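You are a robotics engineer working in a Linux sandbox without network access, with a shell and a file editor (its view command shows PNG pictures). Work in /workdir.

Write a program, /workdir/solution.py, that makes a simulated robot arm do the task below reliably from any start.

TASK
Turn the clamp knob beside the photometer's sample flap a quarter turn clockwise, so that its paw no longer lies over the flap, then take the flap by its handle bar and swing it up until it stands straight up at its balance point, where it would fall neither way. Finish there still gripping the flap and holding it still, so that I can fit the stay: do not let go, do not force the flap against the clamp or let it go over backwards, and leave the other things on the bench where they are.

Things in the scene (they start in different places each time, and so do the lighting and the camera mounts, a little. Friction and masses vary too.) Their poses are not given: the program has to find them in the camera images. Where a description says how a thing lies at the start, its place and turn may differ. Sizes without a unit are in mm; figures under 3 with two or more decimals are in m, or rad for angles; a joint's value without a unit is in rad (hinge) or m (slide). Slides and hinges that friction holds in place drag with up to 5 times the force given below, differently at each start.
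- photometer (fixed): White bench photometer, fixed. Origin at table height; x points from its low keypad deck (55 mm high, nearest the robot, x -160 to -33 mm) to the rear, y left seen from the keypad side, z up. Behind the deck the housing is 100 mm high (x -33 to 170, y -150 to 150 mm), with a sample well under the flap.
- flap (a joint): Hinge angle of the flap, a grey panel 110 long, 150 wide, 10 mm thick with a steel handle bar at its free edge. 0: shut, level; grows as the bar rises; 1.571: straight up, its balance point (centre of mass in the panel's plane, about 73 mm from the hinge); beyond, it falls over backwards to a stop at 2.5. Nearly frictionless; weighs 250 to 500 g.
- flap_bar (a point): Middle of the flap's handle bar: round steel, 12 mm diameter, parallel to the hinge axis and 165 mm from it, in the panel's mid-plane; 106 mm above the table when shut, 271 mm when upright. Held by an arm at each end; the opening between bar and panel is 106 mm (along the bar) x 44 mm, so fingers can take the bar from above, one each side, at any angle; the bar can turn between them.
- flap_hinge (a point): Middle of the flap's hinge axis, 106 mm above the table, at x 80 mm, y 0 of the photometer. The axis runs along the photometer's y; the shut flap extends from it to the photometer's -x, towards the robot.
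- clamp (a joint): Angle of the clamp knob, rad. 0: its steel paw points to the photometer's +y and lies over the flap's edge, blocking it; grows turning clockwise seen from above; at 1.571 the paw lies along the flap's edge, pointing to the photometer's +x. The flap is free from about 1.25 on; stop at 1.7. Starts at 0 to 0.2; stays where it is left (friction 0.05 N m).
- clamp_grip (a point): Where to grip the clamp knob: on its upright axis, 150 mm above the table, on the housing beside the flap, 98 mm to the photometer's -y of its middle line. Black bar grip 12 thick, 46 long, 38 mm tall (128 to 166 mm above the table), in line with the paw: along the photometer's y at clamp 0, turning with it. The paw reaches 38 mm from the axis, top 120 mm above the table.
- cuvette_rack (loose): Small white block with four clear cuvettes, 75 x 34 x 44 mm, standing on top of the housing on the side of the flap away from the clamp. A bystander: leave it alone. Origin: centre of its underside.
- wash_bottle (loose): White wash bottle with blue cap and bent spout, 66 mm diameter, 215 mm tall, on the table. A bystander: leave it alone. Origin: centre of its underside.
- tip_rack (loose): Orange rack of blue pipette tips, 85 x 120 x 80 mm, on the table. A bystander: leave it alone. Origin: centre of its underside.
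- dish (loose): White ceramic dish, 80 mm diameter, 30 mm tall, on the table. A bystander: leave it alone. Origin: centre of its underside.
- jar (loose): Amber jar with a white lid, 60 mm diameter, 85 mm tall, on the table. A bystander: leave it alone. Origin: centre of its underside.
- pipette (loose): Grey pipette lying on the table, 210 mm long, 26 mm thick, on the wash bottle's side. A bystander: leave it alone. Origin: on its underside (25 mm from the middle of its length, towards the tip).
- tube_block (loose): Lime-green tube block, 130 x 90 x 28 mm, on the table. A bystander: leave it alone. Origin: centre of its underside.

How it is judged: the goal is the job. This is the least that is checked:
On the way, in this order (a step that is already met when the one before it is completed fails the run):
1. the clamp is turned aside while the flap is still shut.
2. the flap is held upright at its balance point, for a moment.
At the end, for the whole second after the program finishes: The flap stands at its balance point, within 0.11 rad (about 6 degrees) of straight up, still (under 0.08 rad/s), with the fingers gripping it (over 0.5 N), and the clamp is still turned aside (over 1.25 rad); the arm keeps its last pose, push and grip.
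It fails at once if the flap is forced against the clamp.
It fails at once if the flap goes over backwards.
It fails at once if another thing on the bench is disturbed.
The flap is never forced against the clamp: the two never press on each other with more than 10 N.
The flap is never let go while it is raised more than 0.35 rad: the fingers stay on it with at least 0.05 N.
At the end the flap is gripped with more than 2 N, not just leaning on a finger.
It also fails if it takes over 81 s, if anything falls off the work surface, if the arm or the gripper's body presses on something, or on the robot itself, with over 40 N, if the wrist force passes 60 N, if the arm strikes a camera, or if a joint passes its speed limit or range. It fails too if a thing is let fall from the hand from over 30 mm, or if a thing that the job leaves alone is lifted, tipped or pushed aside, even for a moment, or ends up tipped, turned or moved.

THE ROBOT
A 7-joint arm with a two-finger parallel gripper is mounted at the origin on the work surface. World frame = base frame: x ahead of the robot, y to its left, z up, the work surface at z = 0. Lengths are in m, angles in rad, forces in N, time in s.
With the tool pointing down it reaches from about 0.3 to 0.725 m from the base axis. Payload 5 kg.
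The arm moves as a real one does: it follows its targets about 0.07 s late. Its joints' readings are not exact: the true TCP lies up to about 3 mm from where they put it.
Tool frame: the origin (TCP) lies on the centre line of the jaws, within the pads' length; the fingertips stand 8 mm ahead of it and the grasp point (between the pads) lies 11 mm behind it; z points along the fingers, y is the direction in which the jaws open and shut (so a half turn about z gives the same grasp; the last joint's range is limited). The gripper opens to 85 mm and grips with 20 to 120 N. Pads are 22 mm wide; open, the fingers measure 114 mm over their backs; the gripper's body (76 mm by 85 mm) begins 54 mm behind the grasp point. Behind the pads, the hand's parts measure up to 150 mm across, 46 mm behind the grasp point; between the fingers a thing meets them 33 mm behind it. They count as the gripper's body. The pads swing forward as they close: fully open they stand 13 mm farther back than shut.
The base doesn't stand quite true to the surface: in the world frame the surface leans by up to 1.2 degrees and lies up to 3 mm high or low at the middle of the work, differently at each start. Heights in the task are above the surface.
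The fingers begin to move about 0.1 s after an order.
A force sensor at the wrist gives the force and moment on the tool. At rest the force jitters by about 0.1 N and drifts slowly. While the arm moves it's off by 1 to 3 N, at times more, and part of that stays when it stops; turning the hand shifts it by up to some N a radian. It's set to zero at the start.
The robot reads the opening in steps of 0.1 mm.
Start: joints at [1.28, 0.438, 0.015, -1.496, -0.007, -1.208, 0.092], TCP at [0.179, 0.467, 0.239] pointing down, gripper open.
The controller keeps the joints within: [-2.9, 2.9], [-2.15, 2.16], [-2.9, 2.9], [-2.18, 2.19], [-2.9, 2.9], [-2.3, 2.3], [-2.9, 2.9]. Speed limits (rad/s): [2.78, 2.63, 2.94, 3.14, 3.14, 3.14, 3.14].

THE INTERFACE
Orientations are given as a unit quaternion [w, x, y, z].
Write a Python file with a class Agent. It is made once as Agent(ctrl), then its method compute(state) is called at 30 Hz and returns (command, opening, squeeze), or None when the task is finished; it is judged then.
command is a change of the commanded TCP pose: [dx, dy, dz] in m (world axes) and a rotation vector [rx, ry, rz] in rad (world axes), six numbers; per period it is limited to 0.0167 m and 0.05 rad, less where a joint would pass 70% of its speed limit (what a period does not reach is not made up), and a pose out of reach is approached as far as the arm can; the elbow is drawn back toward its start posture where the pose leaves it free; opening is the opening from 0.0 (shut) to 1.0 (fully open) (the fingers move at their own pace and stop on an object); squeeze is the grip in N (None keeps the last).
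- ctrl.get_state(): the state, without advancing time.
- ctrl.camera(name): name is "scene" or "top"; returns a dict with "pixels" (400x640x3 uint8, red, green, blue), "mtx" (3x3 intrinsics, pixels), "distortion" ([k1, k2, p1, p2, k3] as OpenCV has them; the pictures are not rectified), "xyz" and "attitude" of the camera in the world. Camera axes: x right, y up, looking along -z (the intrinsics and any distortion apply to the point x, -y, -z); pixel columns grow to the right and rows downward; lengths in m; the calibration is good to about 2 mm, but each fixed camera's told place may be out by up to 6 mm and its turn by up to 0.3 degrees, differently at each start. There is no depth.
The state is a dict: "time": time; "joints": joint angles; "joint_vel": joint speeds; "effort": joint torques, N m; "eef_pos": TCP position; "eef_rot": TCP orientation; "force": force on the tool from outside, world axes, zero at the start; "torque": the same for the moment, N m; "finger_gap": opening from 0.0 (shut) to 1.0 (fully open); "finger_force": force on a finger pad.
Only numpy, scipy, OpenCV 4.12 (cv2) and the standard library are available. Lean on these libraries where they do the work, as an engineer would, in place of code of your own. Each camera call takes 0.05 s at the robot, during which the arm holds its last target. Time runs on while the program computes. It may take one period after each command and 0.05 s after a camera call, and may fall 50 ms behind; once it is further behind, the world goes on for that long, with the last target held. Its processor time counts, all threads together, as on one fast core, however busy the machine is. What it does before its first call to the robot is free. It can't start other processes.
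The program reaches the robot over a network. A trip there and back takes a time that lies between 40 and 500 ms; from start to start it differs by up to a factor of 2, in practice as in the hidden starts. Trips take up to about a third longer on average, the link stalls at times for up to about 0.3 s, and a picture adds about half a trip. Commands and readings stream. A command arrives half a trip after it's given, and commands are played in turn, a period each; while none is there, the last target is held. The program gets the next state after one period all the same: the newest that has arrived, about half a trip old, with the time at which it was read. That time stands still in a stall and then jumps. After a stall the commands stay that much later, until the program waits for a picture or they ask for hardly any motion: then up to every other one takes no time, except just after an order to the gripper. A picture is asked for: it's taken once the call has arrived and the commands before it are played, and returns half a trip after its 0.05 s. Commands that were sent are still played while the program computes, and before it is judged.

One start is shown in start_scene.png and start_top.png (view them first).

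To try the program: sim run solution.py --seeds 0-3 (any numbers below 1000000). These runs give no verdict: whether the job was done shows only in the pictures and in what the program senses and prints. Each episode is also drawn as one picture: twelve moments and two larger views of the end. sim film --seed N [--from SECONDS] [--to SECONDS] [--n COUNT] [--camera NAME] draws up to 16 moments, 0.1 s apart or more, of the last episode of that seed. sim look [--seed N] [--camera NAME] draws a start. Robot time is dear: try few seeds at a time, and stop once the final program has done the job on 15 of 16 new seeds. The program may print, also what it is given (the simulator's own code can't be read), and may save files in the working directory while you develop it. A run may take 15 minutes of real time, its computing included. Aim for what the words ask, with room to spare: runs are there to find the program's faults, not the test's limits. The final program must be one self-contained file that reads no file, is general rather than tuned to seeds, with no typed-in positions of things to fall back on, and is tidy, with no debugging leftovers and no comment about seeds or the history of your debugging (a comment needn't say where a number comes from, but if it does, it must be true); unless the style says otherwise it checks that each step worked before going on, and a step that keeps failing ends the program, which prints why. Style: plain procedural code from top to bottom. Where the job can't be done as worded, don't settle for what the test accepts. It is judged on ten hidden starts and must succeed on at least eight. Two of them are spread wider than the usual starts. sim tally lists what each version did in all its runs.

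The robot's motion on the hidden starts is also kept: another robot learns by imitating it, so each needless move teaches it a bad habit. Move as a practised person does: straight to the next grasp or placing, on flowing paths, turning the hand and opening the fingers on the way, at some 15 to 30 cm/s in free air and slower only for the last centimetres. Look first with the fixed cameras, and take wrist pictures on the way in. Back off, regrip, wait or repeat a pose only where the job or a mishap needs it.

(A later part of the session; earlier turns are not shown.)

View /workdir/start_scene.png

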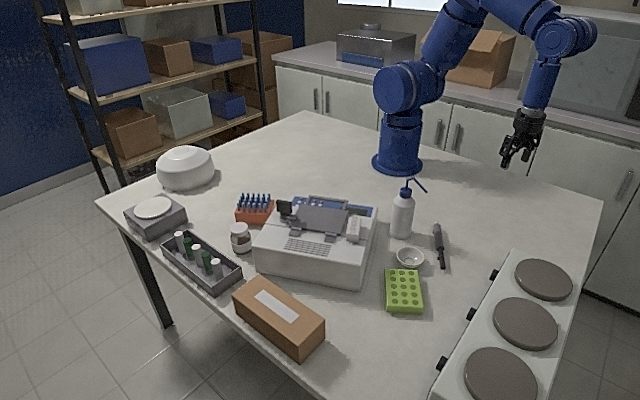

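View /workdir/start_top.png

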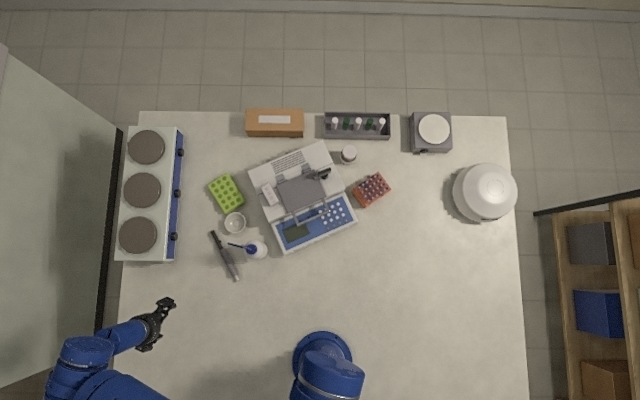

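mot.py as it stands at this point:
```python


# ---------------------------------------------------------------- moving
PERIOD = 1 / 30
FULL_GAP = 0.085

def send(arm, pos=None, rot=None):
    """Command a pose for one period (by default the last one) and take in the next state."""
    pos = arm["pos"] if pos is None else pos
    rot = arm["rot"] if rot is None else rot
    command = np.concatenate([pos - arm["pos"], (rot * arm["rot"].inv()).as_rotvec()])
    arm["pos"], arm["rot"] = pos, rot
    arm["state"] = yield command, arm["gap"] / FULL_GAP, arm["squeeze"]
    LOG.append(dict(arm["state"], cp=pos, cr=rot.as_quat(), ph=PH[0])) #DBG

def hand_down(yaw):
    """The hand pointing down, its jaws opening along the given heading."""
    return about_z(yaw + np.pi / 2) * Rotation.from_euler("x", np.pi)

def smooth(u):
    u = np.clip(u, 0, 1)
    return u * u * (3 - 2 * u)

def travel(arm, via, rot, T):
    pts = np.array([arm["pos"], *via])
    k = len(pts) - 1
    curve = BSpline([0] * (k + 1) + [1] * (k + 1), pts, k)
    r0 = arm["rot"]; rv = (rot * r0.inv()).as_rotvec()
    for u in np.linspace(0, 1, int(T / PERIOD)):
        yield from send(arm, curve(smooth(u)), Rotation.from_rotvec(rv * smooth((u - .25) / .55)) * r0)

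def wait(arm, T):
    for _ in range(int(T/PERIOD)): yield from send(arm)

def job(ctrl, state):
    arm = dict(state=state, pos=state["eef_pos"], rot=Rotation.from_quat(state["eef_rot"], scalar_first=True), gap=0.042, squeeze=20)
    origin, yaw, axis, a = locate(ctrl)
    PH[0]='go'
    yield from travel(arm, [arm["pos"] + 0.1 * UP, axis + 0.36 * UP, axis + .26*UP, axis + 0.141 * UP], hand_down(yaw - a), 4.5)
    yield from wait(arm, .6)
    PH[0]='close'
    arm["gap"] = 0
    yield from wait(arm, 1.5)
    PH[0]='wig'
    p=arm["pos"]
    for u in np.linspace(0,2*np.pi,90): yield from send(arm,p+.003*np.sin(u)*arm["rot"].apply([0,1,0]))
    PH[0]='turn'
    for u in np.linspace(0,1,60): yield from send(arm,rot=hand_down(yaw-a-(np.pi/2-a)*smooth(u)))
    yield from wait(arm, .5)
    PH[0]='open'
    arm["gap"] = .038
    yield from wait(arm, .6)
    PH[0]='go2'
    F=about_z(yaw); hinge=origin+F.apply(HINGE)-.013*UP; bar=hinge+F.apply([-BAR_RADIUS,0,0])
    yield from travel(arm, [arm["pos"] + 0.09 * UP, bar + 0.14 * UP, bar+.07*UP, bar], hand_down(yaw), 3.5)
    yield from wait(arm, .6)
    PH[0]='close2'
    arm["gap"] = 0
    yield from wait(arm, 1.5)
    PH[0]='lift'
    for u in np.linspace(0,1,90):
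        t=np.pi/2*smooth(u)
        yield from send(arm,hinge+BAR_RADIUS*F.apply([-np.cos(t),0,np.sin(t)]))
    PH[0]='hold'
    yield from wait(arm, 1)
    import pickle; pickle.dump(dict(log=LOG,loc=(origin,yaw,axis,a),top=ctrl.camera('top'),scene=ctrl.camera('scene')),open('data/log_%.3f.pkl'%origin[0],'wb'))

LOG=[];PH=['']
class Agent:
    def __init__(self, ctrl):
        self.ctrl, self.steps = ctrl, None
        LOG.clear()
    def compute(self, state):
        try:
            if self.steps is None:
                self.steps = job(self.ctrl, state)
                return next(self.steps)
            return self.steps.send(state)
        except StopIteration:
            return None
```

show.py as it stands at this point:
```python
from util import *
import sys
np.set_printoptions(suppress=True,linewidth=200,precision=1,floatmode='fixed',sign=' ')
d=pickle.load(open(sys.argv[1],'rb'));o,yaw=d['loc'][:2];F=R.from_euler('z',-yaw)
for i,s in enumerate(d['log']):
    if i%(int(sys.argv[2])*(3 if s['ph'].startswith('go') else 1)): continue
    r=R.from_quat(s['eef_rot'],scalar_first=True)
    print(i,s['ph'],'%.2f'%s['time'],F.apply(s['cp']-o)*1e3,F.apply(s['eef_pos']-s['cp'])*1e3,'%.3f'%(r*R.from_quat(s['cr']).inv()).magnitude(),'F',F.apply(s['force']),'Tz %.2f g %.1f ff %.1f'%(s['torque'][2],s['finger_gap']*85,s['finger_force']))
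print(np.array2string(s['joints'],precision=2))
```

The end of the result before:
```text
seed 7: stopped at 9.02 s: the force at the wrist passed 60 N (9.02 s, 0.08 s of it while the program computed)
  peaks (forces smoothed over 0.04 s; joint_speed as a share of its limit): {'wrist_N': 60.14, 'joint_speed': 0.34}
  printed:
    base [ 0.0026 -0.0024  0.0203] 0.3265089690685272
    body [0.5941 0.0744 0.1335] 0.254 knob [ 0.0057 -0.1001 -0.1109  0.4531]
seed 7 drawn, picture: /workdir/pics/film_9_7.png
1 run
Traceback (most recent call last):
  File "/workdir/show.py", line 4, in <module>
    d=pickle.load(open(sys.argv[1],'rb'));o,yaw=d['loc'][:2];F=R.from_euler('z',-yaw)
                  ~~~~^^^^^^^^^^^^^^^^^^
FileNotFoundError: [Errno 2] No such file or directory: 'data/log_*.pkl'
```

View /workdir/pics/film_9_7.png

```bash
cd /workdir; python3 - <<'E'
s=open('mot.py').read()
s=s.replace('LOG.append(dict(arm["state"], cp=pos, cr=rot.as_quat(), ph=PH[0]))','pickle.dump(dict(arm["state"], cp=pos, cr=rot.as_quat(), ph=PH[0]),LOG[0])')
s=s.replace("    PH[0]='go'\n","    PH[0]='go'; LOG.append(open('data/log_%.2f_%.2f.pkl'%tuple(origin[:2]),'wb',buffering=0)); pickle.dump((origin,yaw,axis,a),LOG[0])\n")
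s='import pickle\n'+'\n'.join(l for l in s.split('\n') if 'import pickle;' not in l)
s=s.replace('.003*np.sin','.0015*np.sin')
open('mot.py','w').write(s)
s=open('show.py').read()
s=s.replace("d=pickle.load(open(sys.argv[1],'rb'))","d=rlog(sys.argv[1])")
open('show.py','w').write(s)
E
cat >> util.py <<'E'
def rlog(p):
    f=open(p,'rb');L=[]
    try:
        while 1: L.append(pickle.load(f))
    except EOFError: pass
    return dict(loc=L[0],log=L[1:])
E
cat vis.py mot.py > exp.py; sim run exp.py --seeds 7;python3 show.py data/log_*.pkl 2
```

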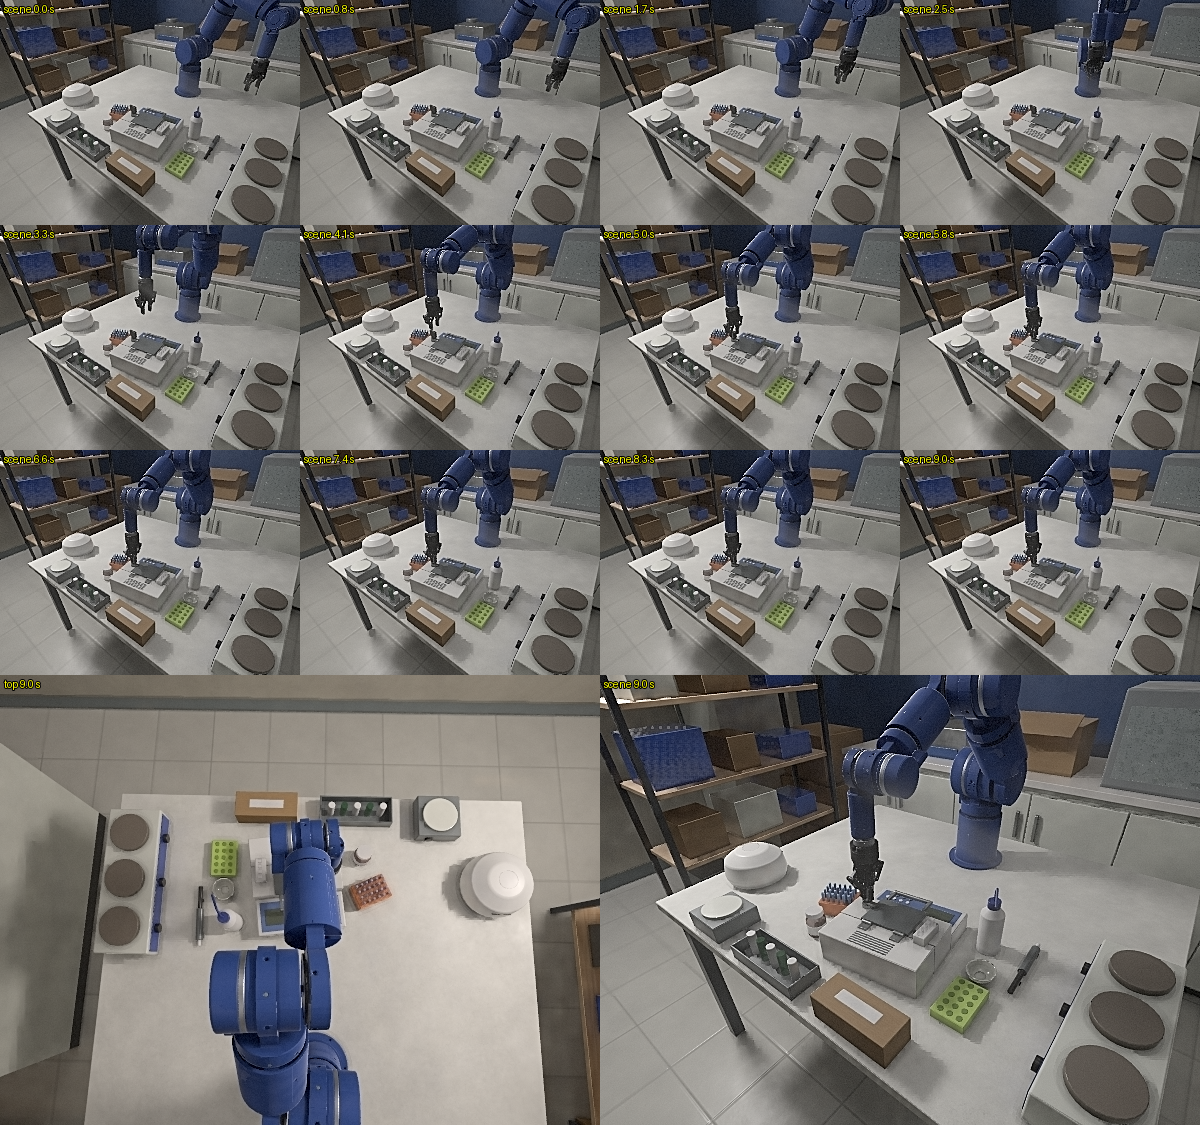

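```text
seed 7: ran (24.22 s, 0.08 s of it while the program computed)
  peaks (forces smoothed over 0.04 s; joint_speed as a share of its limit): {'wrist_N': 57.58, 'joint_speed': 0.34}
  printed:
    base [ 0.0026 -0.0024  0.0203] 0.3265089690685272
    body [0.5941 0.0744 0.1335] 0.254 knob [ 0.0057 -0.1001 -0.1109  0.4531]
seed 7 drawn, picture: /workdir/pics/film_10_7.png
1 run
0 go 0.34 [-359.5  444.0  238.8] [ 0.0  0.0  0.0] 0.000 F [ 0.1  0.0  0.1] Tz 0.00 g 85.0 ff 0.0
6 go 0.54 [-359.4  443.9  241.1] [-0.1  0.1 -2.3] 0.000 F [ 0.0  0.0 -0.1] Tz -0.01 g 85.0 ff 0.0
12 go 0.73 [-358.4  442.4  247.6] [-0.8  2.3 -8.3] 0.002 F [-0.5  0.0 -0.4] Tz 0.00 g 65.9 ff 0.0
18 go 0.93 [-354.5  436.6  257.3] [ -4.8   7.5 -11.4] 0.002 F [-0.4 -0.2 -0.0] Tz 0.00 g 42.1 ff 0.0
24 go 1.14 [-345.5  423.2  269.2] [-10.7  16.0 -13.1] 0.003 F [ 0.1  0.1 -0.4] Tz 0.00 g 41.9 ff 0.0
30 go 1.34 [-329.4  399.4  281.9] [-19.7  29.4 -15.0] 0.007 F [-0.8  0.6 -0.0] Tz -0.01 g 41.9 ff 0.0
36 go 1.54 [-305.6  364.0  294.1] [-26.9  44.3 -12.5] 0.007 F [-0.6 -1.2  0.6] Tz -0.01 g 41.9 ff 0.0
42 go 1.74 [-274.2  317.4  304.6] [-35.6  58.8  -9.4] 0.014 F [-0.7 -0.2  1.7] Tz 0.00 g 41.9 ff 0.0
48 go 1.94 [-236.8  261.9  312.2] [-43.2  69.8  -5.7] 0.026 F [ 1.5  1.1 -2.3] Tz 0.01 g 41.9 ff 0.0
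54 go 2.14 [-195.8  201.1  315.9] [-48.4  75.6  -1.5] 0.037 F [-0.1 -0.8 -1.0] Tz 0.00 g 41.9 ff 0.0
60 go 2.34 [-154.1  139.2  315.2] [-51.7  75.3   5.3] 0.047 F [-0.2  0.8  0.3] Tz 0.00 g 41.9 ff 0.0
66 go 2.54 [-114.6   80.6  309.8] [-48.9  71.6  13.3] 0.056 F [ 0.2  0.3  0.4] Tz -0.00 g 41.9 ff 0.0
72 go 2.74 [-79.6  28.7 299.7] [-43.6  59.1  19.2] 0.068 F [ 2.7 -0.9 -0.5] Tz 0.00 g 41.9 ff 0.0
78 go 2.94 [-50.8 -14.1 285.5] [-36.9  48.0  24.5] 0.071 F [-0.8 -0.9  0.4] Tz 0.00 g 41.9 ff 0.0
84 go 3.14 [-28.8 -46.8 267.9] [-28.8  36.7  28.6] 0.067 F [ 1.1 -0.8 -0.4] Tz -0.00 g 41.9 ff 0.0
90 go 3.34 [-13.4 -69.7 248.0] [-22.7  24.5  31.7] 0.060 F [ 0.1  0.2  0.3] Tz 0.01 g 41.9 ff 0.0
96 go 3.54 [ -3.6 -84.1 226.9] [-17.1  14.2  33.3] 0.049 F [ 0.3  1.0  0.2] Tz 0.00 g 41.9 ff 0.0
102 go 3.74 [  1.9 -92.2 206.0] [-8.8  8.4 30.0] 0.030 F [-0.5  0.5  0.3] Tz 0.01 g 41.9 ff 0.0
108 go 3.94 [  4.5 -96.1 186.3] [-0.9  5.0 27.2] 0.012 F [ 0.1 -1.0  0.6] Tz 0.01 g 41.9 ff 0.0
114 go 4.14 [  5.4 -97.5 169.1] [-0.7  2.1 22.6] 0.002 F [-1.2 -1.0  0.0] Tz 0.00 g 41.9 ff 0.0
120 go 4.34 [  5.7 -97.9 155.4] [  0.0   0.9  17.9] 0.001 F [-0.1  0.1 -0.4] Tz -0.01 g 41.9 ff 0.0
126 go 4.54 [  5.7 -98.0 145.9] [  0.1   0.5  12.5] 0.002 F [-0.2  0.3  0.1] Tz 0.01 g 41.9 ff 0.0
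132 go 4.74 [  5.7 -98.0 141.3] [ 0.1  0.4  6.6] 0.002 F [-0.1  0.2 -0.1] Tz 0.00 g 41.9 ff 0.0
138 go 4.94 [  5.7 -98.0 141.0] [ 0.1  0.3  1.2] 0.002 F [-0.4  0.2  0.1] Tz 0.00 g 41.9 ff 0.0
144 go 5.14 [  5.7 -98.0 141.0] [ 0.1  0.3  0.0] 0.002 F [-0.1  0.2  0.2] Tz -0.00 g 41.9 ff 0.0
150 go 5.34 [  5.7 -98.0 141.0] [-0.1  0.3 -0.7] 0.002 F [-0.2 -0.1  0.0] Tz -0.00 g 41.9 ff 0.0
154 close 5.47 [  5.7 -98.0 141.0] [-0.3  0.4 -1.1] 0.003 F [ 0.0  0.3  0.0] Tz -0.01 g 41.9 ff 0.0
156 close 5.54 [  5.7 -98.0 141.0] [-0.4  0.3 -1.3] 0.003 F [-0.2  0.3  0.0] Tz 0.00 g 41.9 ff 0.0
158 close 5.61 [  5.7 -98.0 141.0] [-0.4  0.4 -1.5] 0.004 F [-0.2  0.3 -0.3] Tz -0.00 g 41.9 ff 0.0
160 close 5.67 [  5.7 -98.0 141.0] [-0.5  0.4 -1.7] 0.004 F [-0.2  0.2 -0.0] Tz 0.01 g 41.9 ff 0.0
162 close 5.73 [  5.7 -98.0 141.0] [-0.5  0.4 -1.9] 0.004 F [-0.2  0.2  0.1] Tz -0.01 g 37.3 ff 0.0
164 close 5.81 [  5.7 -98.0 141.0] [ 0.4  0.4 -1.8] 0.002 F [ 15.2   1.3   9.1] Tz -0.05 g 26.5 ff 8.5
166 close 5.87 [  5.7 -98.0 141.0] [ 3.8  0.1 -1.2] 0.008 F [34.6 -5.3 -6.9] Tz -0.01 g 18.0 ff 17.4
168 close 5.94 [  5.7 -98.0 141.0] [ 5.9 -0.0 -0.9] 0.014 F [ 38.6 -10.3 -29.1] Tz 0.02 g 13.2 ff 19.7
170 close 6.01 [  5.7 -98.0 141.0] [ 6.0 -0.1 -0.9] 0.014 F [ 38.7  -8.9 -25.2] Tz 0.03 g 13.0 ff 19.5
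172 close 6.08 [  5.7 -98.0 141.0] [ 6.1 -0.1 -1.0] 0.014 F [ 38.5  -8.1 -22.5] Tz 0.04 g 12.8 ff 19.5
174 close 6.14 [  5.7 -98.0 141.0] [ 6.3 -0.1 -1.0] 0.014 F [ 38.3  -7.9 -20.3] Tz 0.04 g 12.5 ff 19.5
176 close 6.21 [  5.7 -98.0 141.0] [ 6.4 -0.1 -1.0] 0.014 F [ 38.3  -7.7 -18.5] Tz 0.04 g 12.4 ff 19.5
178 close 6.28 [  5.7 -98.0 141.0] [ 6.5 -0.2 -1.0] 0.015 F [ 38.4  -7.5 -16.4] Tz 0.04 g 12.1 ff 19.4
180 close 6.33 [  5.7 -98.0 141.0] [ 6.6 -0.2 -1.0] 0.015 F [ 38.3  -7.9 -19.7] Tz 0.04 g 11.8 ff 19.5
182 close 6.40 [  5.7 -98.0 141.0] [ 6.7 -0.1 -0.9] 0.015 F [ 36.3  -9.1 -30.7] Tz 0.02 g 11.8 ff 19.4
184 close 6.47 [  5.7 -98.0 141.0] [ 6.6 -0.2 -0.9] 0.015 F [ 38.6  -8.1 -23.4] Tz 0.05 g 11.8 ff 20.6
186 close 6.53 [  5.7 -98.0 141.0] [ 6.6 -0.1 -0.9] 0.015 F [ 37.5  -8.7 -26.6] Tz 0.03 g 11.8 ff 20.2
188 close 6.61 [  5.7 -98.0 141.0] [ 6.6 -0.2 -0.9] 0.015 F [ 38.5  -8.5 -25.5] Tz 0.04 g 11.8 ff 20.5
190 close 6.67 [  5.7 -98.0 141.0] [ 6.6 -0.1 -0.9] 0.015 F [ 38.6  -8.8 -26.3] Tz 0.04 g 11.8 ff 20.5
192 close 6.74 [  5.7 -98.0 141.0] [ 6.6 -0.2 -0.9] 0.015 F [ 38.8  -8.8 -26.3] Tz 0.03 g 11.8 ff 20.6
194 close 6.81 [  5.7 -98.0 141.0] [ 6.6 -0.2 -0.9] 0.015 F [ 38.7  -8.7 -26.3] Tz 0.04 g 11.8 ff 20.6
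196 close 6.88 [  5.7 -98.0 141.0] [ 6.6 -0.2 -0.9] 0.015 F [ 39.2  -8.8 -26.4] Tz 0.04 g 11.8 ff 20.7
198 wig 6.93 [  5.7 -98.0 141.0] [ 6.6 -0.2 -0.9] 0.015 F [ 39.2  -8.8 -26.5] Tz 0.04 g 11.8 ff 20.8
200 wig 7.01 [  5.9 -98.0 141.0] [ 6.4 -0.1 -0.9] 0.014 F [ 39.4  -8.8 -26.8] Tz 0.04 g 11.8 ff 20.8
202 wig 7.08 [  6.2 -98.0 141.0] [ 6.2 -0.1 -0.9] 0.014 F [ 39.7  -8.8 -26.7] Tz 0.05 g 11.8 ff 20.9
204 wig 7.13 [  6.4 -98.1 141.0] [ 6.0 -0.1 -0.9] 0.014 F [ 39.7  -8.9 -26.8] Tz 0.04 g 11.8 ff 21.0
206 wig 7.21 [  6.5 -98.1 141.0] [ 5.8 -0.1 -0.9] 0.014 F [ 38.5  -8.7 -26.7] Tz 0.04 g 11.8 ff 20.7
208 wig 7.28 [  6.7 -98.1 141.0] [ 5.7 -0.0 -0.9] 0.014 F [ 36.7  -8.2 -24.5] Tz 0.05 g 11.8 ff 20.1
210 wig 7.33 [  6.9 -98.1 141.0] [ 5.6 -0.0 -0.9] 0.014 F [ 34.9  -7.9 -22.8] Tz 0.05 g 11.8 ff 19.5
212 wig 7.41 [  7.0 -98.1 141.0] [ 5.6 -0.0 -1.0] 0.014 F [ 32.6  -7.3 -20.4] Tz 0.05 g 11.8 ff 19.4
214 wig 7.47 [  7.1 -98.2 141.0] [ 5.5 -0.0 -1.0] 0.014 F [ 31.0  -6.8 -19.0] Tz 0.06 g 11.8 ff 19.4
216 wig 7.54 [  7.2 -98.2 141.0] [ 5.5 -0.0 -1.0] 0.014 F [ 29.1  -6.5 -17.0] Tz 0.07 g 11.8 ff 19.4
218 wig 7.60 [  7.2 -98.2 141.0] [ 5.5 -0.0 -1.0] 0.015 F [ 27.8  -6.0 -15.6] Tz 0.07 g 11.8 ff 19.4
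220 wig 7.67 [  7.2 -98.2 141.0] [ 5.6 -0.1 -1.0] 0.014 F [ 26.3  -5.8 -14.1] Tz 0.08 g 11.7 ff 19.4
222 wig 7.74 [  7.2 -98.2 141.0] [ 5.6 -0.0 -1.1] 0.014 F [ 24.5  -5.4 -12.7] Tz 0.08 g 11.7 ff 19.4
224 wig 7.80 [  7.2 -98.2 141.0] [ 5.7 -0.1 -1.1] 0.014 F [ 23.3  -5.1 -11.2] Tz 0.09 g 11.7 ff 19.4
226 wig 7.87 [  7.1 -98.2 141.0] [ 5.8 -0.1 -1.1] 0.014 F [ 21.9  -4.7 -10.0] Tz 0.10 g 11.7 ff 19.4
228 wig 7.94 [  7.0 -98.1 141.0] [ 6.0 -0.1 -1.1] 0.014 F [20.5 -4.4 -8.5] Tz 0.10 g 11.7 ff 19.4
230 wig 8.01 [  6.9 -98.1 141.0] [ 6.1 -0.2 -1.1] 0.014 F [19.2 -4.2 -7.3] Tz 0.12 g 11.7 ff 19.5
232 wig 8.07 [  6.7 -98.1 141.0] [ 6.3 -0.2 -1.1] 0.014 F [18.6 -3.9 -6.7] Tz 0.12 g 11.7 ff 19.4
234 wig 8.13 [  6.6 -98.1 141.0] [ 6.5 -0.2 -1.1] 0.014 F [17.5 -3.7 -5.6] Tz 0.11 g 11.7 ff 19.5
236 wig 8.21 [  6.4 -98.1 141.0] [ 6.7 -0.2 -1.2] 0.014 F [16.6 -3.4 -4.6] Tz 0.12 g 11.7 ff 19.5
238 wig 8.28 [  6.2 -98.1 141.0] [ 6.8 -0.2 -1.1] 0.015 F [ 18.5  -5.1 -14.6] Tz 0.11 g 11.7 ff 19.5
240 wig 8.33 [  6.0 -98.0 141.0] [ 6.9 -0.2 -1.0] 0.014 F [ 25.1  -6.5 -15.8] Tz 0.10 g 11.7 ff 20.5
242 wig 8.41 [  5.8 -98.0 141.0] [ 6.9 -0.2 -1.0] 0.014 F [ 29.3  -6.0 -22.0] Tz 0.09 g 11.7 ff 21.0
244 wig 8.47 [  5.6 -98.0 141.0] [ 7.1 -0.2 -1.0] 0.014 F [ 32.4  -7.3 -21.7] Tz 0.07 g 11.7 ff 21.8
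246 wig 8.54 [  5.4 -98.0 141.0] [ 7.1 -0.2 -0.9] 0.014 F [ 35.7  -8.3 -24.3] Tz 0.05 g 11.7 ff 22.7
248 wig 8.61 [  5.2 -97.9 141.0] [ 7.2 -0.2 -0.9] 0.014 F [ 39.9  -9.0 -26.9] Tz 0.05 g 11.7 ff 23.9
250 wig 8.68 [  5.0 -97.9 141.0] [ 7.4 -0.2 -0.9] 0.015 F [ 39.1  -9.1 -27.0] Tz 0.04 g 11.7 ff 23.6
252 wig 8.73 [  4.8 -97.9 141.0] [ 7.5 -0.2 -0.9] 0.015 F [ 40.0  -9.1 -26.6] Tz 0.04 g 11.7 ff 23.9
254 wig 8.80 [  4.7 -97.9 141.0] [ 7.6 -0.2 -0.8] 0.016 F [ 41.4  -9.4 -28.8] Tz 0.05 g 11.7 ff 24.0
256 wig 8.87 [  4.5 -97.9 141.0] [ 7.7 -0.3 -0.9] 0.016 F [ 42.5  -9.6 -29.1] Tz 0.03 g 11.7 ff 24.2
258 wig 8.93 [  4.4 -97.9 141.0] [ 7.8 -0.3 -0.9] 0.016 F [ 43.3 -10.0 -29.7] Tz 0.02 g 11.7 ff 24.3
260 wig 9.01 [  4.3 -97.8 141.0] [ 7.8 -0.3 -0.8] 0.017 F [ 44.3 -10.0 -30.3] Tz 0.04 g 11.7 ff 24.4
262 wig 9.07 [  4.3 -97.8 141.0] [ 7.9 -0.3 -0.8] 0.017 F [ 44.7 -10.2 -30.8] Tz 0.05 g 11.7 ff 24.5
264 wig 9.14 [  4.3 -97.8 141.0] [ 7.9 -0.3 -0.8] 0.017 F [ 45.7 -10.4 -31.3] Tz 0.03 g 11.7 ff 24.6
266 wig 9.21 [  4.3 -97.8 141.0] [ 7.8 -0.3 -0.8] 0.017 F [ 45.9 -10.4 -31.8] Tz 0.02 g 11.7 ff 24.7
268 wig 9.28 [  4.3 -97.8 141.0] [ 7.8 -0.3 -0.8] 0.018 F [ 46.2 -10.6 -32.0] Tz 0.03 g 11.7 ff 24.8
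270 wig 9.34 [  4.4 -97.8 141.0] [ 7.7 -0.3 -0.8] 0.018 F [ 46.5 -10.7 -32.0] Tz 0.03 g 11.7 ff 24.8
272 wig 9.41 [  4.4 -97.9 141.0] [ 7.6 -0.2 -0.8] 0.018 F [ 46.5 -10.6 -32.0] Tz 0.03 g 11.7 ff 24.8
274 wig 9.47 [  4.6 -97.9 141.0] [ 7.5 -0.2 -0.8] 0.018 F [ 46.1 -10.6 -31.9] Tz 0.02 g 11.7 ff 24.7
276 wig 9.54 [  4.7 -97.9 141.0] [ 7.4 -0.2 -0.8] 0.018 F [ 45.4 -10.4 -31.2] Tz 0.03 g 11.7 ff 24.5
278 wig 9.61 [  4.9 -97.9 141.0] [ 7.3 -0.2 -0.8] 0.018 F [ 44.7 -10.1 -30.4] Tz 0.04 g 11.7 ff 24.2
280 wig 9.68 [  5.0 -97.9 141.0] [ 7.1 -0.2 -0.8] 0.018 F [ 43.8 -10.1 -29.6] Tz 0.04 g 11.7 ff 24.0
282 wig 9.74 [  5.2 -97.9 141.0] [ 7.0 -0.2 -0.9] 0.018 F [ 42.8  -9.8 -28.9] Tz 0.04 g 11.7 ff 23.7
284 wig 9.81 [  5.4 -98.0 141.0] [ 6.8 -0.2 -0.9] 0.018 F [ 41.9  -9.8 -28.2] Tz 0.04 g 11.7 ff 23.4
286 wig 9.88 [  5.6 -98.0 141.0] [ 6.6 -0.1 -0.9] 0.018 F [ 40.9  -9.6 -27.1] Tz 0.04 g 11.7 ff 23.1
288 turn 9.94 [  5.7 -98.0 141.0] [ 6.6 -0.1 -0.9] 0.018 F [ 39.8  -9.2 -26.3] Tz 0.04 g 11.7 ff 22.8
290 turn 10.00 [  5.7 -98.0 141.0] [ 6.6 -0.2 -0.9] 0.019 F [ 38.9  -9.0 -25.8] Tz 0.03 g 11.7 ff 22.6
292 turn 10.07 [  5.7 -98.0 141.0] [ 6.6 -0.2 -0.9] 0.027 F [ 37.7  -8.9 -25.0] Tz 0.04 g 11.7 ff 22.3
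294 turn 10.14 [  5.7 -98.0 141.0] [ 6.7 -0.1 -0.9] 0.047 F [ 36.7  -8.7 -24.2] Tz 0.05 g 11.7 ff 22.0
296 turn 10.21 [  5.7 -98.0 141.0] [ 6.7 -0.1 -0.9] 0.075 F [ 36.2  -8.7 -23.6] Tz 0.12 g 11.7 ff 22.1
298 turn 10.28 [  5.7 -98.0 141.0] [ 6.7 -0.1 -0.9] 0.105 F [ 36.7  -8.5 -23.7] Tz 0.17 g 11.7 ff 22.6
300 turn 10.34 [  5.7 -98.0 141.0] [ 6.7 -0.1 -0.9] 0.134 F [ 37.0  -8.5 -24.0] Tz 0.18 g 11.7 ff 22.7
302 turn 10.41 [  5.7 -98.0 141.0] [ 6.7 -0.1 -0.9] 0.162 F [ 37.3  -9.4 -26.8] Tz 0.17 g 11.7 ff 22.6
304 turn 10.47 [  5.7 -98.0 141.0] [ 6.7  0.0 -0.5] 0.184 F [ 38.4 -11.2 -39.5] Tz 0.17 g 11.7 ff 22.0
306 turn 10.54 [  5.7 -98.0 141.0] [ 6.9 -0.1  0.5] 0.203 F [ 36.8  -8.1 -34.5] Tz 0.17 g 11.7 ff 20.5
308 turn 10.61 [  5.7 -98.0 141.0] [ 7.1 -0.3  1.6] 0.221 F [ 30.9  -6.3 -32.8] Tz 0.16 g 11.7 ff 19.4
310 turn 10.67 [  5.7 -98.0 141.0] [ 7.2 -0.3  1.9] 0.243 F [ 31.3  -5.9 -34.7] Tz 0.17 g 11.7 ff 19.6
312 turn 10.74 [  5.7 -98.0 141.0] [ 7.3 -0.4  1.8] 0.249 F [ 30.9  -6.1 -29.7] Tz 0.16 g 11.7 ff 19.9
314 turn 10.81 [  5.7 -98.0 141.0] [ 7.4 -0.4  1.8] 0.259 F [ 30.6  -6.1 -27.8] Tz 0.17 g 11.7 ff 19.9
316 turn 10.88 [  5.7 -98.0 141.0] [ 7.5 -0.4  1.8] 0.266 F [ 31.4  -6.7 -29.6] Tz 0.17 g 11.7 ff 19.7
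318 turn 10.93 [  5.7 -98.0 141.0] [ 7.6 -0.5  1.8] 0.280 F [ 32.6  -6.5 -29.2] Tz 0.17 g 11.7 ff 19.7
320 turn 11.01 [  5.7 -98.0 141.0] [ 7.7 -0.6  1.8] 0.274 F [ 33.9  -6.9 -29.0] Tz 0.17 g 11.7 ff 19.5
322 turn 11.07 [  5.7 -98.0 141.0] [ 7.8 -0.6  1.8] 0.284 F [ 33.8  -7.1 -29.7] Tz 0.18 g 11.7 ff 19.4
324 turn 11.14 [  5.7 -98.0 141.0] [ 7.9 -0.8  1.8] 0.272 F [ 33.9  -7.7 -30.6] Tz 0.17 g 11.7 ff 19.4
326 turn 11.21 [  5.7 -98.0 141.0] [ 8.0 -1.0  1.8] 0.267 F [ 33.5  -8.6 -27.7] Tz 0.17 g 11.7 ff 19.5
328 turn 11.28 [  5.7 -98.0 141.0] [ 8.0 -1.1  1.9] 0.260 F [ 34.5  -9.1 -26.9] Tz 0.17 g 11.7 ff 19.5
330 turn 11.34 [  5.7 -98.0 141.0] [ 8.1 -1.3  1.9] 0.250 F [ 34.8  -9.5 -26.2] Tz 0.16 g 11.7 ff 19.6
332 turn 11.37 [  5.7 -98.0 141.0] [ 8.1 -1.3  1.9] 0.282 F [ 34.5  -8.5 -27.7] Tz 0.16 g 11.7 ff 19.5
334 turn 11.37 [  5.7 -98.0 141.0] [ 8.1 -1.3  1.9] 0.336 F [ 34.5  -8.5 -27.7] Tz 0.16 g 11.7 ff 19.5
336 turn 11.37 [  5.7 -98.0 141.0] [ 8.1 -1.3  1.9] 0.383 F [ 34.5  -8.5 -27.7] Tz 0.16 g 11.7 ff 19.5
338 turn 11.37 [  5.7 -98.0 141.0] [ 8.1 -1.3  1.9] 0.425 F [ 34.5  -8.5 -27.7] Tz 0.16 g 11.7 ff 19.5
340 turn 11.68 [  5.7 -98.0 141.0] [ 8.0 -1.8  2.0] 0.272 F [ 33.5  -7.7 -19.9] Tz 0.14 g 11.7 ff 22.0
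342 turn 11.74 [  5.7 -98.0 141.0] [ 8.0 -1.8  2.1] 0.299 F [ 33.2  -8.0 -20.1] Tz 0.13 g 11.7 ff 22.0
344 turn 11.81 [  5.7 -98.0 141.0] [ 8.0 -1.6  2.1] 0.284 F [ 31.1 -15.1 -24.6] Tz 0.12 g 11.7 ff 19.9
346 turn 11.87 [  5.7 -98.0 141.0] [ 7.8 -1.8  2.2] 0.247 F [ 31.8 -13.2 -23.2] Tz 0.11 g 11.7 ff 20.1
348 turn 11.93 [  5.7 -98.0 141.0] [ 7.7 -2.0  2.3] 0.200 F [ 32.8  -9.8 -22.6] Tz 0.13 g 11.7 ff 20.9
350 turn 11.93 [  5.7 -98.0 141.0] [ 7.7 -2.0  2.3] 0.200 F [ 32.8  -9.8 -22.6] Tz 0.13 g 11.7 ff 20.9
352 turn 12.07 [  5.7 -98.0 141.0] [ 7.8 -2.1  2.3] 0.099 F [ 31.5  -9.5 -19.0] Tz 0.12 g 11.7 ff 22.4
354 turn 12.14 [  5.7 -98.0 141.0] [ 7.8 -2.1  2.3] 0.067 F [ 31.1 -10.0 -18.4] Tz 0.12 g 11.7 ff 22.7
356 turn 12.21 [  5.7 -98.0 141.0] [ 7.8 -2.2  2.3] 0.043 F [ 31.8 -10.4 -18.5] Tz 0.11 g 11.7 ff 22.7
358 turn 12.27 [  5.7 -98.0 141.0] [ 7.8 -2.2  2.3] 0.030 F [ 31.8 -11.0 -19.1] Tz 0.11 g 11.7 ff 22.7
360 turn 12.34 [  5.7 -98.0 141.0] [ 7.8 -2.2  2.3] 0.026 F [ 31.5 -11.2 -19.2] Tz 0.10 g 11.7 ff 22.6
362 turn 12.40 [  5.7 -98.0 141.0] [ 7.8 -2.2  2.3] 0.026 F [ 30.5 -10.1 -18.1] Tz 0.11 g 11.7 ff 23.1
364 open 12.47 [  5.7 -98.0 141.0] [ 8.0 -2.2  2.1] 0.025 F [22.2 -9.0 -0.3] Tz 0.10 g 11.7 ff 26.5
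366 open 12.54 [  5.7 -98.0 141.0] [ 8.1 -2.2  2.0] 0.024 F [18.6 -8.4 22.4] Tz 0.07 g 11.7 ff 30.1
368 open 12.61 [  5.7 -98.0 141.0] [ 8.2 -2.2  2.0] 0.023 F [15.4 -8.0 20.1] Tz 0.09 g 11.7 ff 30.2
370 open 12.68 [  5.7 -98.0 141.0] [ 8.2 -2.2  2.0] 0.022 F [18.6 -7.4 20.1] Tz 0.08 g 11.7 ff 29.9
372 open 12.73 [  5.7 -98.0 141.0] [ 8.1 -2.2  2.0] 0.022 F [22.3 -8.6 15.4] Tz 0.05 g 11.7 ff 29.1
374 open 12.81 [  5.7 -98.0 141.0] [ 8.0 -2.2  2.0] 0.022 F [ 25.6 -10.0  12.3] Tz 0.03 g 11.7 ff 28.4
376 open 12.87 [  5.7 -98.0 141.0] [ 8.0 -2.2  2.0] 0.022 F [ 26.9 -10.1  11.7] Tz 0.03 g 11.7 ff 28.2
378 open 12.94 [  5.7 -98.0 141.0] [ 7.0 -2.1  1.7] 0.019 F [-0.8 -1.9  0.2] Tz -0.01 g 14.1 ff 0.4
380 open 13.01 [  5.7 -98.0 141.0] [ 4.0 -0.6 -0.2] 0.011 F [-0.1 -0.2 -0.2] Tz -0.00 g 23.7 ff 0.0
384 go2 13.14 [  5.7 -98.0 141.9] [ 1.5  0.2 -2.3] 0.004 F [-0.5 -0.5 -0.2] Tz -0.00 g 37.9 ff 0.0
390 go2 13.34 [  5.5 -97.7 148.4] [ 1.4 -0.1 -7.0] 0.004 F [ 0.1 -1.0 -0.1] Tz -0.01 g 38.0 ff 0.0
396 go2 13.54 [  4.1 -96.3 159.6] [  2.1  -1.5 -18.1] 0.002 F [-0.1 -0.8 -0.4] Tz -0.01 g 38.0 ff 0.0
402 go2 13.74 [  0.5 -92.3 173.3] [  4.5  -5.2 -28.2] 0.001 F [ 0.0 -1.1 -0.7] Tz -0.01 g 38.0 ff 0.0
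408 go2 13.94 [ -6.3 -85.0 186.8] [  8.4 -11.5 -32.7] 0.005 F [-0.4 -0.5 -0.6] Tz 0.01 g 38.0 ff 0.0
414 go2 14.13 [-16.2 -74.3 197.8] [ 17.7 -20.0 -29.8] 0.066 F [-0.3 -0.3  0.1] Tz -0.00 g 38.0 ff 0.0
420 go2 14.34 [-28.5 -61.0 204.6] [ 27.7 -30.4 -19.3] 0.213 F [ 0.2 -1.3 -0.1] Tz -0.01 g 38.0 ff 0.0
426 go2 14.54 [-41.8 -46.6 206.1] [ 29.9 -33.1 -10.3] 0.375 F [-0.0 -0.6 -0.8] Tz -0.01 g 38.0 ff 0.0
432 go2 14.74 [-54.7 -32.8 201.8] [ 29.2 -32.7   2.5] 0.488 F [-0.7 -0.5 -0.2] Tz -0.01 g 38.0 ff 0.0
438 go2 14.94 [-65.7 -20.9 192.2] [ 25.5 -30.5  15.8] 0.553 F [-0.3 -1.0  2.3] Tz -0.01 g 38.0 ff 0.0
444 go2 15.14 [-74.1 -11.8 178.3] [ 20.7 -25.3  27.6] 0.567 F [ 0.6 -0.4  0.1] Tz -0.01 g 38.0 ff 0.0
450 go2 15.34 [-79.7  -5.8 161.8] [ 14.7 -17.7  36.5] 0.528 F [ 0.3 -0.5  1.2] Tz 0.01 g 38.0 ff 0.0
456 go2 15.54 [-82.9  -2.3 144.3] [ 8.6 -8.5 41.6] 0.435 F [-1.1  0.5 -0.1] Tz -0.00 g 38.0 ff 0.0
462 go2 15.74 [-84.4  -0.7 127.5] [ 3.6 -2.7 42.9] 0.296 F [ 1.0 -0.6 -1.1] Tz -0.01 g 38.0 ff 0.0
468 go2 15.94 [-84.9  -0.1 112.9] [  1.7   0.7  44.6] 0.128 F [-1.1  0.7  0.4] Tz 0.00 g 38.0 ff 0.0
474 go2 16.14 [-85.0  -0.0 101.7] [  0.4   2.0  39.0] 0.022 F [-0.4  0.4  0.4] Tz -0.01 g 38.0 ff 0.0
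480 go2 16.33 [-85.0  -0.0  94.9] [  1.5   3.7  27.5] 0.008 F [-0.7  0.1 -0.9] Tz 0.00 g 38.0 ff 0.0
486 go2 16.54 [-85.0  -0.0  93.0] [-0.0 -0.9 12.9] 0.004 F [ 0.7  0.5 -0.1] Tz 0.01 g 38.0 ff 0.0
492 go2 16.74 [-85.0  -0.0  93.0] [ 0.2  0.6  4.2] 0.002 F [ 0.1  0.2 -0.2] Tz 0.00 g 38.0 ff 0.0
498 go2 16.94 [-85.0  -0.0  93.0] [-0.9  0.1  0.1] 0.002 F [-0.4  0.3  0.1] Tz 0.01 g 38.0 ff 0.0
504 close2 17.14 [-85.0  -0.0  93.0] [-2.9  0.1 -0.7] 0.005 F [-0.4  0.1 -0.1] Tz -0.00 g 38.0 ff 0.0
506 close2 17.21 [-85.0  -0.0  93.0] [-2.4  0.2 -0.4] 0.004 F [ 0.1  0.1  0.2] Tz -0.00 g 38.0 ff 0.0
508 close2 17.27 [-85.0  -0.0  93.0] [-1.3  0.2  0.0] 0.002 F [ 0.1 -0.2 -0.1] Tz 0.00 g 38.0 ff 0.0
510 close2 17.34 [-85.0  -0.0  93.0] [-0.5  0.2  0.3] 0.001 F [-0.0  0.1  0.2] Tz 0.01 g 38.0 ff 0.0
512 close2 17.40 [-85.0  -0.0  93.0] [-0.2  0.3  0.3] 0.001 F [-0.4  0.1  0.0] Tz 0.00 g 38.0 ff 0.0
514 close2 17.48 [-85.0  -0.0  93.0] [-0.0  0.3  0.3] 0.001 F [-0.5 -0.1 -0.1] Tz 0.00 g 38.0 ff 0.0
516 close2 17.54 [-85.0  -0.0  93.0] [ 0.1  0.3  0.3] 0.001 F [-0.2  0.2 -0.1] Tz 0.00 g 38.0 ff 0.0
518 close2 17.61 [-85.0  -0.0  93.0] [ 0.3  0.3  0.4] 0.002 F [-0.2  0.3  0.0] Tz 0.00 g 38.0 ff 0.0
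520 close2 17.68 [-85.0  -0.0  93.0] [ 0.4  0.3  0.4] 0.002 F [-0.2 -0.0 -0.1] Tz -0.01 g 30.9 ff 0.0
522 close2 17.74 [-85.0  -0.0  93.0] [ 0.6  0.4  0.5] 0.002 F [-0.2  0.2 -0.2] Tz -0.00 g 21.0 ff 0.0
524 close2 17.81 [-85.0  -0.0  93.0] [ 3.7  0.4  1.1] 0.009 F [28.8 -2.7 -2.6] Tz 0.07 g 11.4 ff 15.5
526 close2 17.87 [-85.0  -0.0  93.0] [ 3.9  0.4  1.3] 0.009 F [ 0.8 -4.2 -2.4] Tz 0.14 g 11.3 ff 25.2
528 close2 17.94 [-85.0  -0.0  93.0] [ 3.7  0.3  1.2] 0.009 F [14.9  0.4 -1.5] Tz 0.14 g 11.3 ff 25.5
530 close2 18.01 [-85.0  -0.0  93.0] [ 3.8  0.4  1.2] 0.009 F [ 8.3 -2.5 -1.5] Tz 0.14 g 11.3 ff 25.3
532 close2 18.07 [-85.0  -0.0  93.0] [ 3.8  0.4  1.1] 0.009 F [10.9 -1.4 -1.6] Tz 0.13 g 11.3 ff 25.4
534 close2 18.13 [-85.0  -0.0  93.0] [ 3.8  0.4  1.1] 0.009 F [ 9.3 -1.7 -1.7] Tz 0.14 g 11.3 ff 25.3
536 close2 18.21 [-85.0  -0.0  93.0] [ 3.8  0.4  1.1] 0.009 F [ 9.5 -1.5 -1.6] Tz 0.15 g 11.3 ff 25.4
538 close2 18.27 [-85.0  -0.0  93.0] [ 3.8  0.4  1.1] 0.009 F [ 8.8 -1.8 -1.6] Tz 0.13 g 11.3 ff 25.3
540 close2 18.34 [-85.0  -0.0  93.0] [ 3.8  0.4  1.1] 0.010 F [ 8.7 -1.6 -1.3] Tz 0.13 g 11.3 ff 25.3
542 close2 18.41 [-85.0  -0.0  93.0] [ 3.8  0.4  1.0] 0.010 F [ 8.6 -1.6 -1.6] Tz 0.15 g 11.3 ff 25.3
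544 close2 18.48 [-85.0  -0.0  93.0] [ 3.8  0.4  1.0] 0.010 F [ 8.2 -1.8 -1.6] Tz 0.14 g 11.3 ff 25.3
546 close2 18.54 [-85.0  -0.0  93.0] [ 3.8  0.4  1.0] 0.010 F [ 7.9 -1.6 -1.5] Tz 0.14 g 11.3 ff 25.3
548 close2 18.61 [-85.0  -0.0  93.0] [ 3.8  0.4  1.0] 0.010 F [ 7.7 -1.7 -1.5] Tz 0.14 g 11.3 ff 25.3
550 lift 18.68 [-85.0  -0.0  93.1] [ 3.8  0.4  0.9] 0.010 F [ 7.5 -1.7 -1.6] Tz 0.14 g 11.3 ff 25.3
552 lift 18.74 [-85.0  -0.0  93.9] [ 3.8  0.4  0.1] 0.010 F [ 7.0 -1.6 -1.6] Tz 0.14 g 11.3 ff 25.3
554 lift 18.81 [-85.0  -0.0  95.4] [ 3.8  0.4 -1.5] 0.010 F [ 6.9 -1.7 -1.5] Tz 0.13 g 11.3 ff 25.3
556 lift 18.88 [-84.9  -0.0  97.6] [ 3.8  0.4 -3.7] 0.010 F [ 6.5 -1.6 -1.6] Tz 0.14 g 11.3 ff 25.3
558 lift 18.93 [-84.8  -0.0 100.4] [ 3.7  0.4 -6.5] 0.010 F [ 6.4 -1.5 -1.4] Tz 0.14 g 11.3 ff 25.3
560 lift 19.01 [-84.6  -0.0 103.9] [  3.5   0.4 -10.0] 0.010 F [ 6.1 -1.9 -1.6] Tz 0.14 g 11.3 ff 25.3
562 lift 19.07 [-84.3  -0.0 108.0] [  3.2   0.4 -14.1] 0.010 F [ 5.7 -1.6 -1.6] Tz 0.14 g 11.3 ff 25.3
564 lift 19.14 [-83.8  -0.0 112.6] [  2.7   0.4 -18.7] 0.010 F [ 4.6 -2.0 -1.9] Tz 0.14 g 11.3 ff 25.3
566 lift 19.21 [-83.1  -0.0 117.7] [  2.0   0.4 -23.5] 0.010 F [ 7.1 -1.6 -2.1] Tz 0.14 g 11.3 ff 25.3
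568 lift 19.27 [-82.2  -0.0 123.2] [  1.0   0.4 -28.5] 0.009 F [ 8.2 -2.3 -1.7] Tz 0.14 g 11.3 ff 25.3
570 lift 19.34 [-81.0  -0.0 129.2] [ -0.3   0.4 -33.6] 0.008 F [10.9 -2.0 -2.0] Tz 0.14 g 11.3 ff 25.3
572 lift 19.40 [-79.4  -0.0 135.5] [ -1.9   0.3 -39.0] 0.006 F [13.0 -2.7 -2.9] Tz 0.14 g 11.3 ff 25.4
574 lift 19.48 [-77.5  -0.0 142.1] [ -3.8   0.3 -43.2] 0.004 F [13.7 -2.7 -3.6] Tz 0.13 g 11.3 ff 25.3
576 lift 19.54 [-75.2  -0.0 149.0] [ -6.0   0.3 -46.3] 0.003 F [13.1 -2.8 -4.0] Tz 0.14 g 11.3 ff 25.3
578 lift 19.61 [-72.5  -0.0 156.0] [ -8.5   0.2 -48.7] 0.003 F [12.5 -3.2 -4.7] Tz 0.14 g 11.3 ff 25.3
580 lift 19.68 [-69.4  -0.0 163.1] [-11.1   0.1 -50.6] 0.002 F [11.2 -2.9 -4.5] Tz 0.15 g 11.3 ff 25.4
582 lift 19.74 [-65.8  -0.0 170.3] [-14.0   0.0 -52.1] 0.002 F [11.9 -4.1 -4.9] Tz 0.14 g 11.3 ff 25.6
584 lift 19.81 [-61.7  -0.0 177.5] [-17.1  -0.1 -53.3] 0.001 F [ 9.3 -4.6 -5.5] Tz 0.14 g 11.3 ff 25.5
586 lift 19.87 [-57.2  -0.0 184.6] [-20.4  -0.2 -54.9] 0.001 F [10.7 -3.4 -5.8] Tz 0.14 g 11.3 ff 25.7
588 lift 19.94 [-52.3  -0.0 191.6] [-23.5  -0.3 -54.5] 0.001 F [ 7.7 -2.7 -5.1] Tz 0.15 g 11.3 ff 25.8
590 lift 20.01 [-46.9  -0.0 198.4] [-26.8  -0.5 -54.4] 0.001 F [ 7.7 -2.3 -6.0] Tz 0.15 g 11.3 ff 25.9
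592 lift 20.07 [-41.2  -0.0 205.0] [-30.0  -0.6 -53.8] 0.002 F [ 8.6 -1.2 -6.7] Tz 0.18 g 11.3 ff 26.1
594 lift 20.14 [-35.1  -0.0 211.2] [-33.0  -0.8 -52.7] 0.003 F [ 9.0  1.1 -6.5] Tz 0.19 g 11.3 ff 26.3
596 lift 20.21 [-28.7  -0.0 217.1] [-36.0  -0.7 -51.4] 0.003 F [11.0 -5.4 -7.9] Tz 0.18 g 11.3 ff 26.5
598 lift 20.27 [-22.0  -0.0 222.7] [-38.9  -0.6 -49.9] 0.003 F [  8.9 -11.6  -7.2] Tz 0.18 g 11.3 ff 26.7
600 lift 20.34 [-15.1  -0.0 227.8] [-41.5  -0.7 -47.5] 0.003 F [ 7.5 -8.7 -8.6] Tz 0.21 g 11.3 ff 26.6
602 lift 20.41 [ -8.1  -0.0 232.5] [-43.1  -0.7 -44.1] 0.003 F [ 12.1  -9.5 -13.7] Tz 0.16 g 11.3 ff 26.2
604 lift 20.48 [ -0.9  -0.0 236.8] [-43.2  -0.8 -39.4] 0.010 F [ 15.0 -11.9 -17.5] Tz 0.12 g 11.3 ff 25.8
606 lift 20.54 [  6.3  -0.0 240.6] [-43.5  -0.8 -34.9] 0.015 F [ 20.6 -13.7 -23.5] Tz 0.20 g 11.3 ff 25.3
608 lift 20.61 [  13.5    0.0  244.0] [-44.4  -0.9 -31.5] 0.016 F [ 21.6 -14.7 -25.7] Tz 0.22 g 11.3 ff 24.9
610 lift 20.68 [ 20.5  -0.0 246.9] [-45.7  -1.0 -28.8] 0.014 F [ 18.1 -14.5 -24.3] Tz 0.23 g 11.3 ff 24.7
612 lift 20.74 [ 27.5  -0.0 249.4] [-46.9  -1.1 -26.2] 0.011 F [ 13.7 -14.0 -21.1] Tz 0.24 g 11.3 ff 24.7
614 lift 20.81 [ 34.2  -0.0 251.5] [-47.6  -1.2 -23.4] 0.009 F [ 10.0 -13.7 -16.5] Tz 0.24 g 11.3 ff 24.8
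616 lift 20.87 [ 40.7  -0.0 253.3] [-48.4  -1.3 -21.0] 0.008 F [  6.3 -13.4 -13.8] Tz 0.25 g 11.3 ff 24.9
618 lift 20.94 [ 46.8  -0.0 254.6] [-46.9  -1.4 -17.4] 0.007 F [  2.9 -14.0  -9.4] Tz 0.25 g 11.3 ff 25.1
620 lift 21.01 [ 52.6  -0.0 255.7] [-45.8  -1.5 -14.4] 0.006 F [  0.2 -12.8  -4.7] Tz 0.25 g 11.1 ff 25.4
622 lift 21.07 [ 57.9  -0.0 256.5] [-44.2  -1.6 -11.5] 0.006 F [ -2.7 -13.0   0.3] Tz 0.24 g 11.1 ff 25.8
624 lift 21.14 [ 62.8  -0.0 257.1] [-42.1  -1.7  -8.8] 0.006 F [ -4.3 -12.8   4.7] Tz 0.24 g 11.1 ff 26.0
626 lift 21.21 [ 67.1  -0.0 257.5] [-39.2  -1.6  -6.6] 0.006 F [ -2.4 -13.0   1.2] Tz 0.15 g 11.1 ff 25.7
628 lift 21.27 [ 70.9  -0.0 257.8] [-37.0  -1.6  -5.0] 0.006 F [ -3.0 -13.2   2.3] Tz 0.13 g 11.3 ff 26.0
630 lift 21.34 [ 74.1  -0.0 257.9] [-32.8  -1.6  -3.1] 0.007 F [ -3.0 -12.9   3.1] Tz 0.10 g 11.3 ff 26.1
632 lift 21.40 [ 76.6  -0.0 258.0] [-29.8  -1.6  -2.0] 0.007 F [ -2.6 -13.5   3.8] Tz 0.10 g 11.3 ff 26.3
634 lift 21.48 [  78.5    0.0  258.0] [-25.0  -1.6  -0.9] 0.007 F [ -3.7 -14.5   3.6] Tz 0.09 g 11.3 ff 26.3
636 lift 21.54 [ 79.6  -0.0 258.0] [-20.7  -1.7  -0.2] 0.007 F [ -2.3 -14.7   3.2] Tz 0.08 g 11.3 ff 26.5
638 lift 21.61 [ 80.0  -0.0 258.0] [-16.2  -1.7   0.4] 0.007 F [ -2.1 -15.6   3.0] Tz 0.07 g 11.3 ff 26.6
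640 hold 21.68 [ 80.0  -0.0 258.0] [-11.7  -1.7   0.7] 0.007 F [ -1.8 -16.4   4.8] Tz 0.07 g 11.3 ff 26.7
642 hold 21.74 [ 80.0  -0.0 258.0] [-7.8 -1.7  0.9] 0.007 F [ -2.0 -16.9   4.3] Tz 0.08 g 11.3 ff 26.8
644 hold 21.80 [ 80.0  -0.0 258.0] [-4.9 -1.7  0.9] 0.008 F [ -2.0 -17.3   5.4] Tz 0.06 g 11.3 ff 27.0
646 hold 21.88 [ 80.0  -0.0 258.0] [-1.8 -1.7  1.0] 0.008 F [ -1.8 -17.5   6.7] Tz 0.06 g 11.3 ff 27.1
648 hold 21.94 [ 80.0  -0.0 258.0] [ 0.2 -1.7  0.9] 0.008 F [ -2.0 -17.6   7.1] Tz 0.07 g 11.3 ff 27.3
650 hold 22.01 [ 80.0  -0.0 258.0] [ 1.5 -1.7  0.9] 0.008 F [ -1.7 -17.9   8.8] Tz 0.06 g 11.3 ff 27.4
652 hold 22.07 [ 80.0  -0.0 258.0] [ 2.1 -1.7  0.9] 0.008 F [ -1.6 -18.0   9.7] Tz 0.06 g 11.3 ff 27.5
654 hold 22.13 [ 80.0  -0.0 258.0] [ 2.1 -1.8  0.9] 0.008 F [ -1.6 -17.0   9.1] Tz 0.07 g 11.3 ff 27.5
656 hold 22.21 [ 80.0  -0.0 258.0] [ 2.1 -1.8  0.9] 0.008 F [ -1.8 -16.2   9.4] Tz 0.07 g 11.3 ff 27.5
658 hold 22.27 [ 80.0  -0.0 258.0] [ 2.1 -1.7  0.8] 0.008 F [ -1.8 -17.6  10.1] Tz 0.07 g 11.3 ff 27.6
660 hold 22.33 [ 80.0  -0.0 258.0] [ 2.2 -1.8  0.9] 0.008 F [ -1.7 -15.4  10.0] Tz 0.06 g 11.3 ff 27.6
662 hold 22.41 [ 80.0  -0.0 258.0] [ 2.2 -1.8  0.8] 0.008 F [ -1.7 -16.3  10.4] Tz 0.07 g 11.3 ff 27.6
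664 hold 22.48 [ 80.0  -0.0 258.0] [ 2.3 -1.8  0.8] 0.008 F [ -1.9 -16.3  10.8] Tz 0.06 g 11.3 ff 27.6
666 hold 22.54 [ 80.0  -0.0 258.0] [ 2.3 -1.8  0.8] 0.008 F [ -1.8 -16.1  11.2] Tz 0.06 g 11.3 ff 27.7
668 hold 22.61 [ 80.0  -0.0 258.0] [ 2.4 -1.8  0.8] 0.008 F [ -1.8 -15.9  11.6] Tz 0.07 g 11.3 ff 27.7
[ 0.09  0.86  0.29 -0.67 -0.23 -1.63 -1.43]
```

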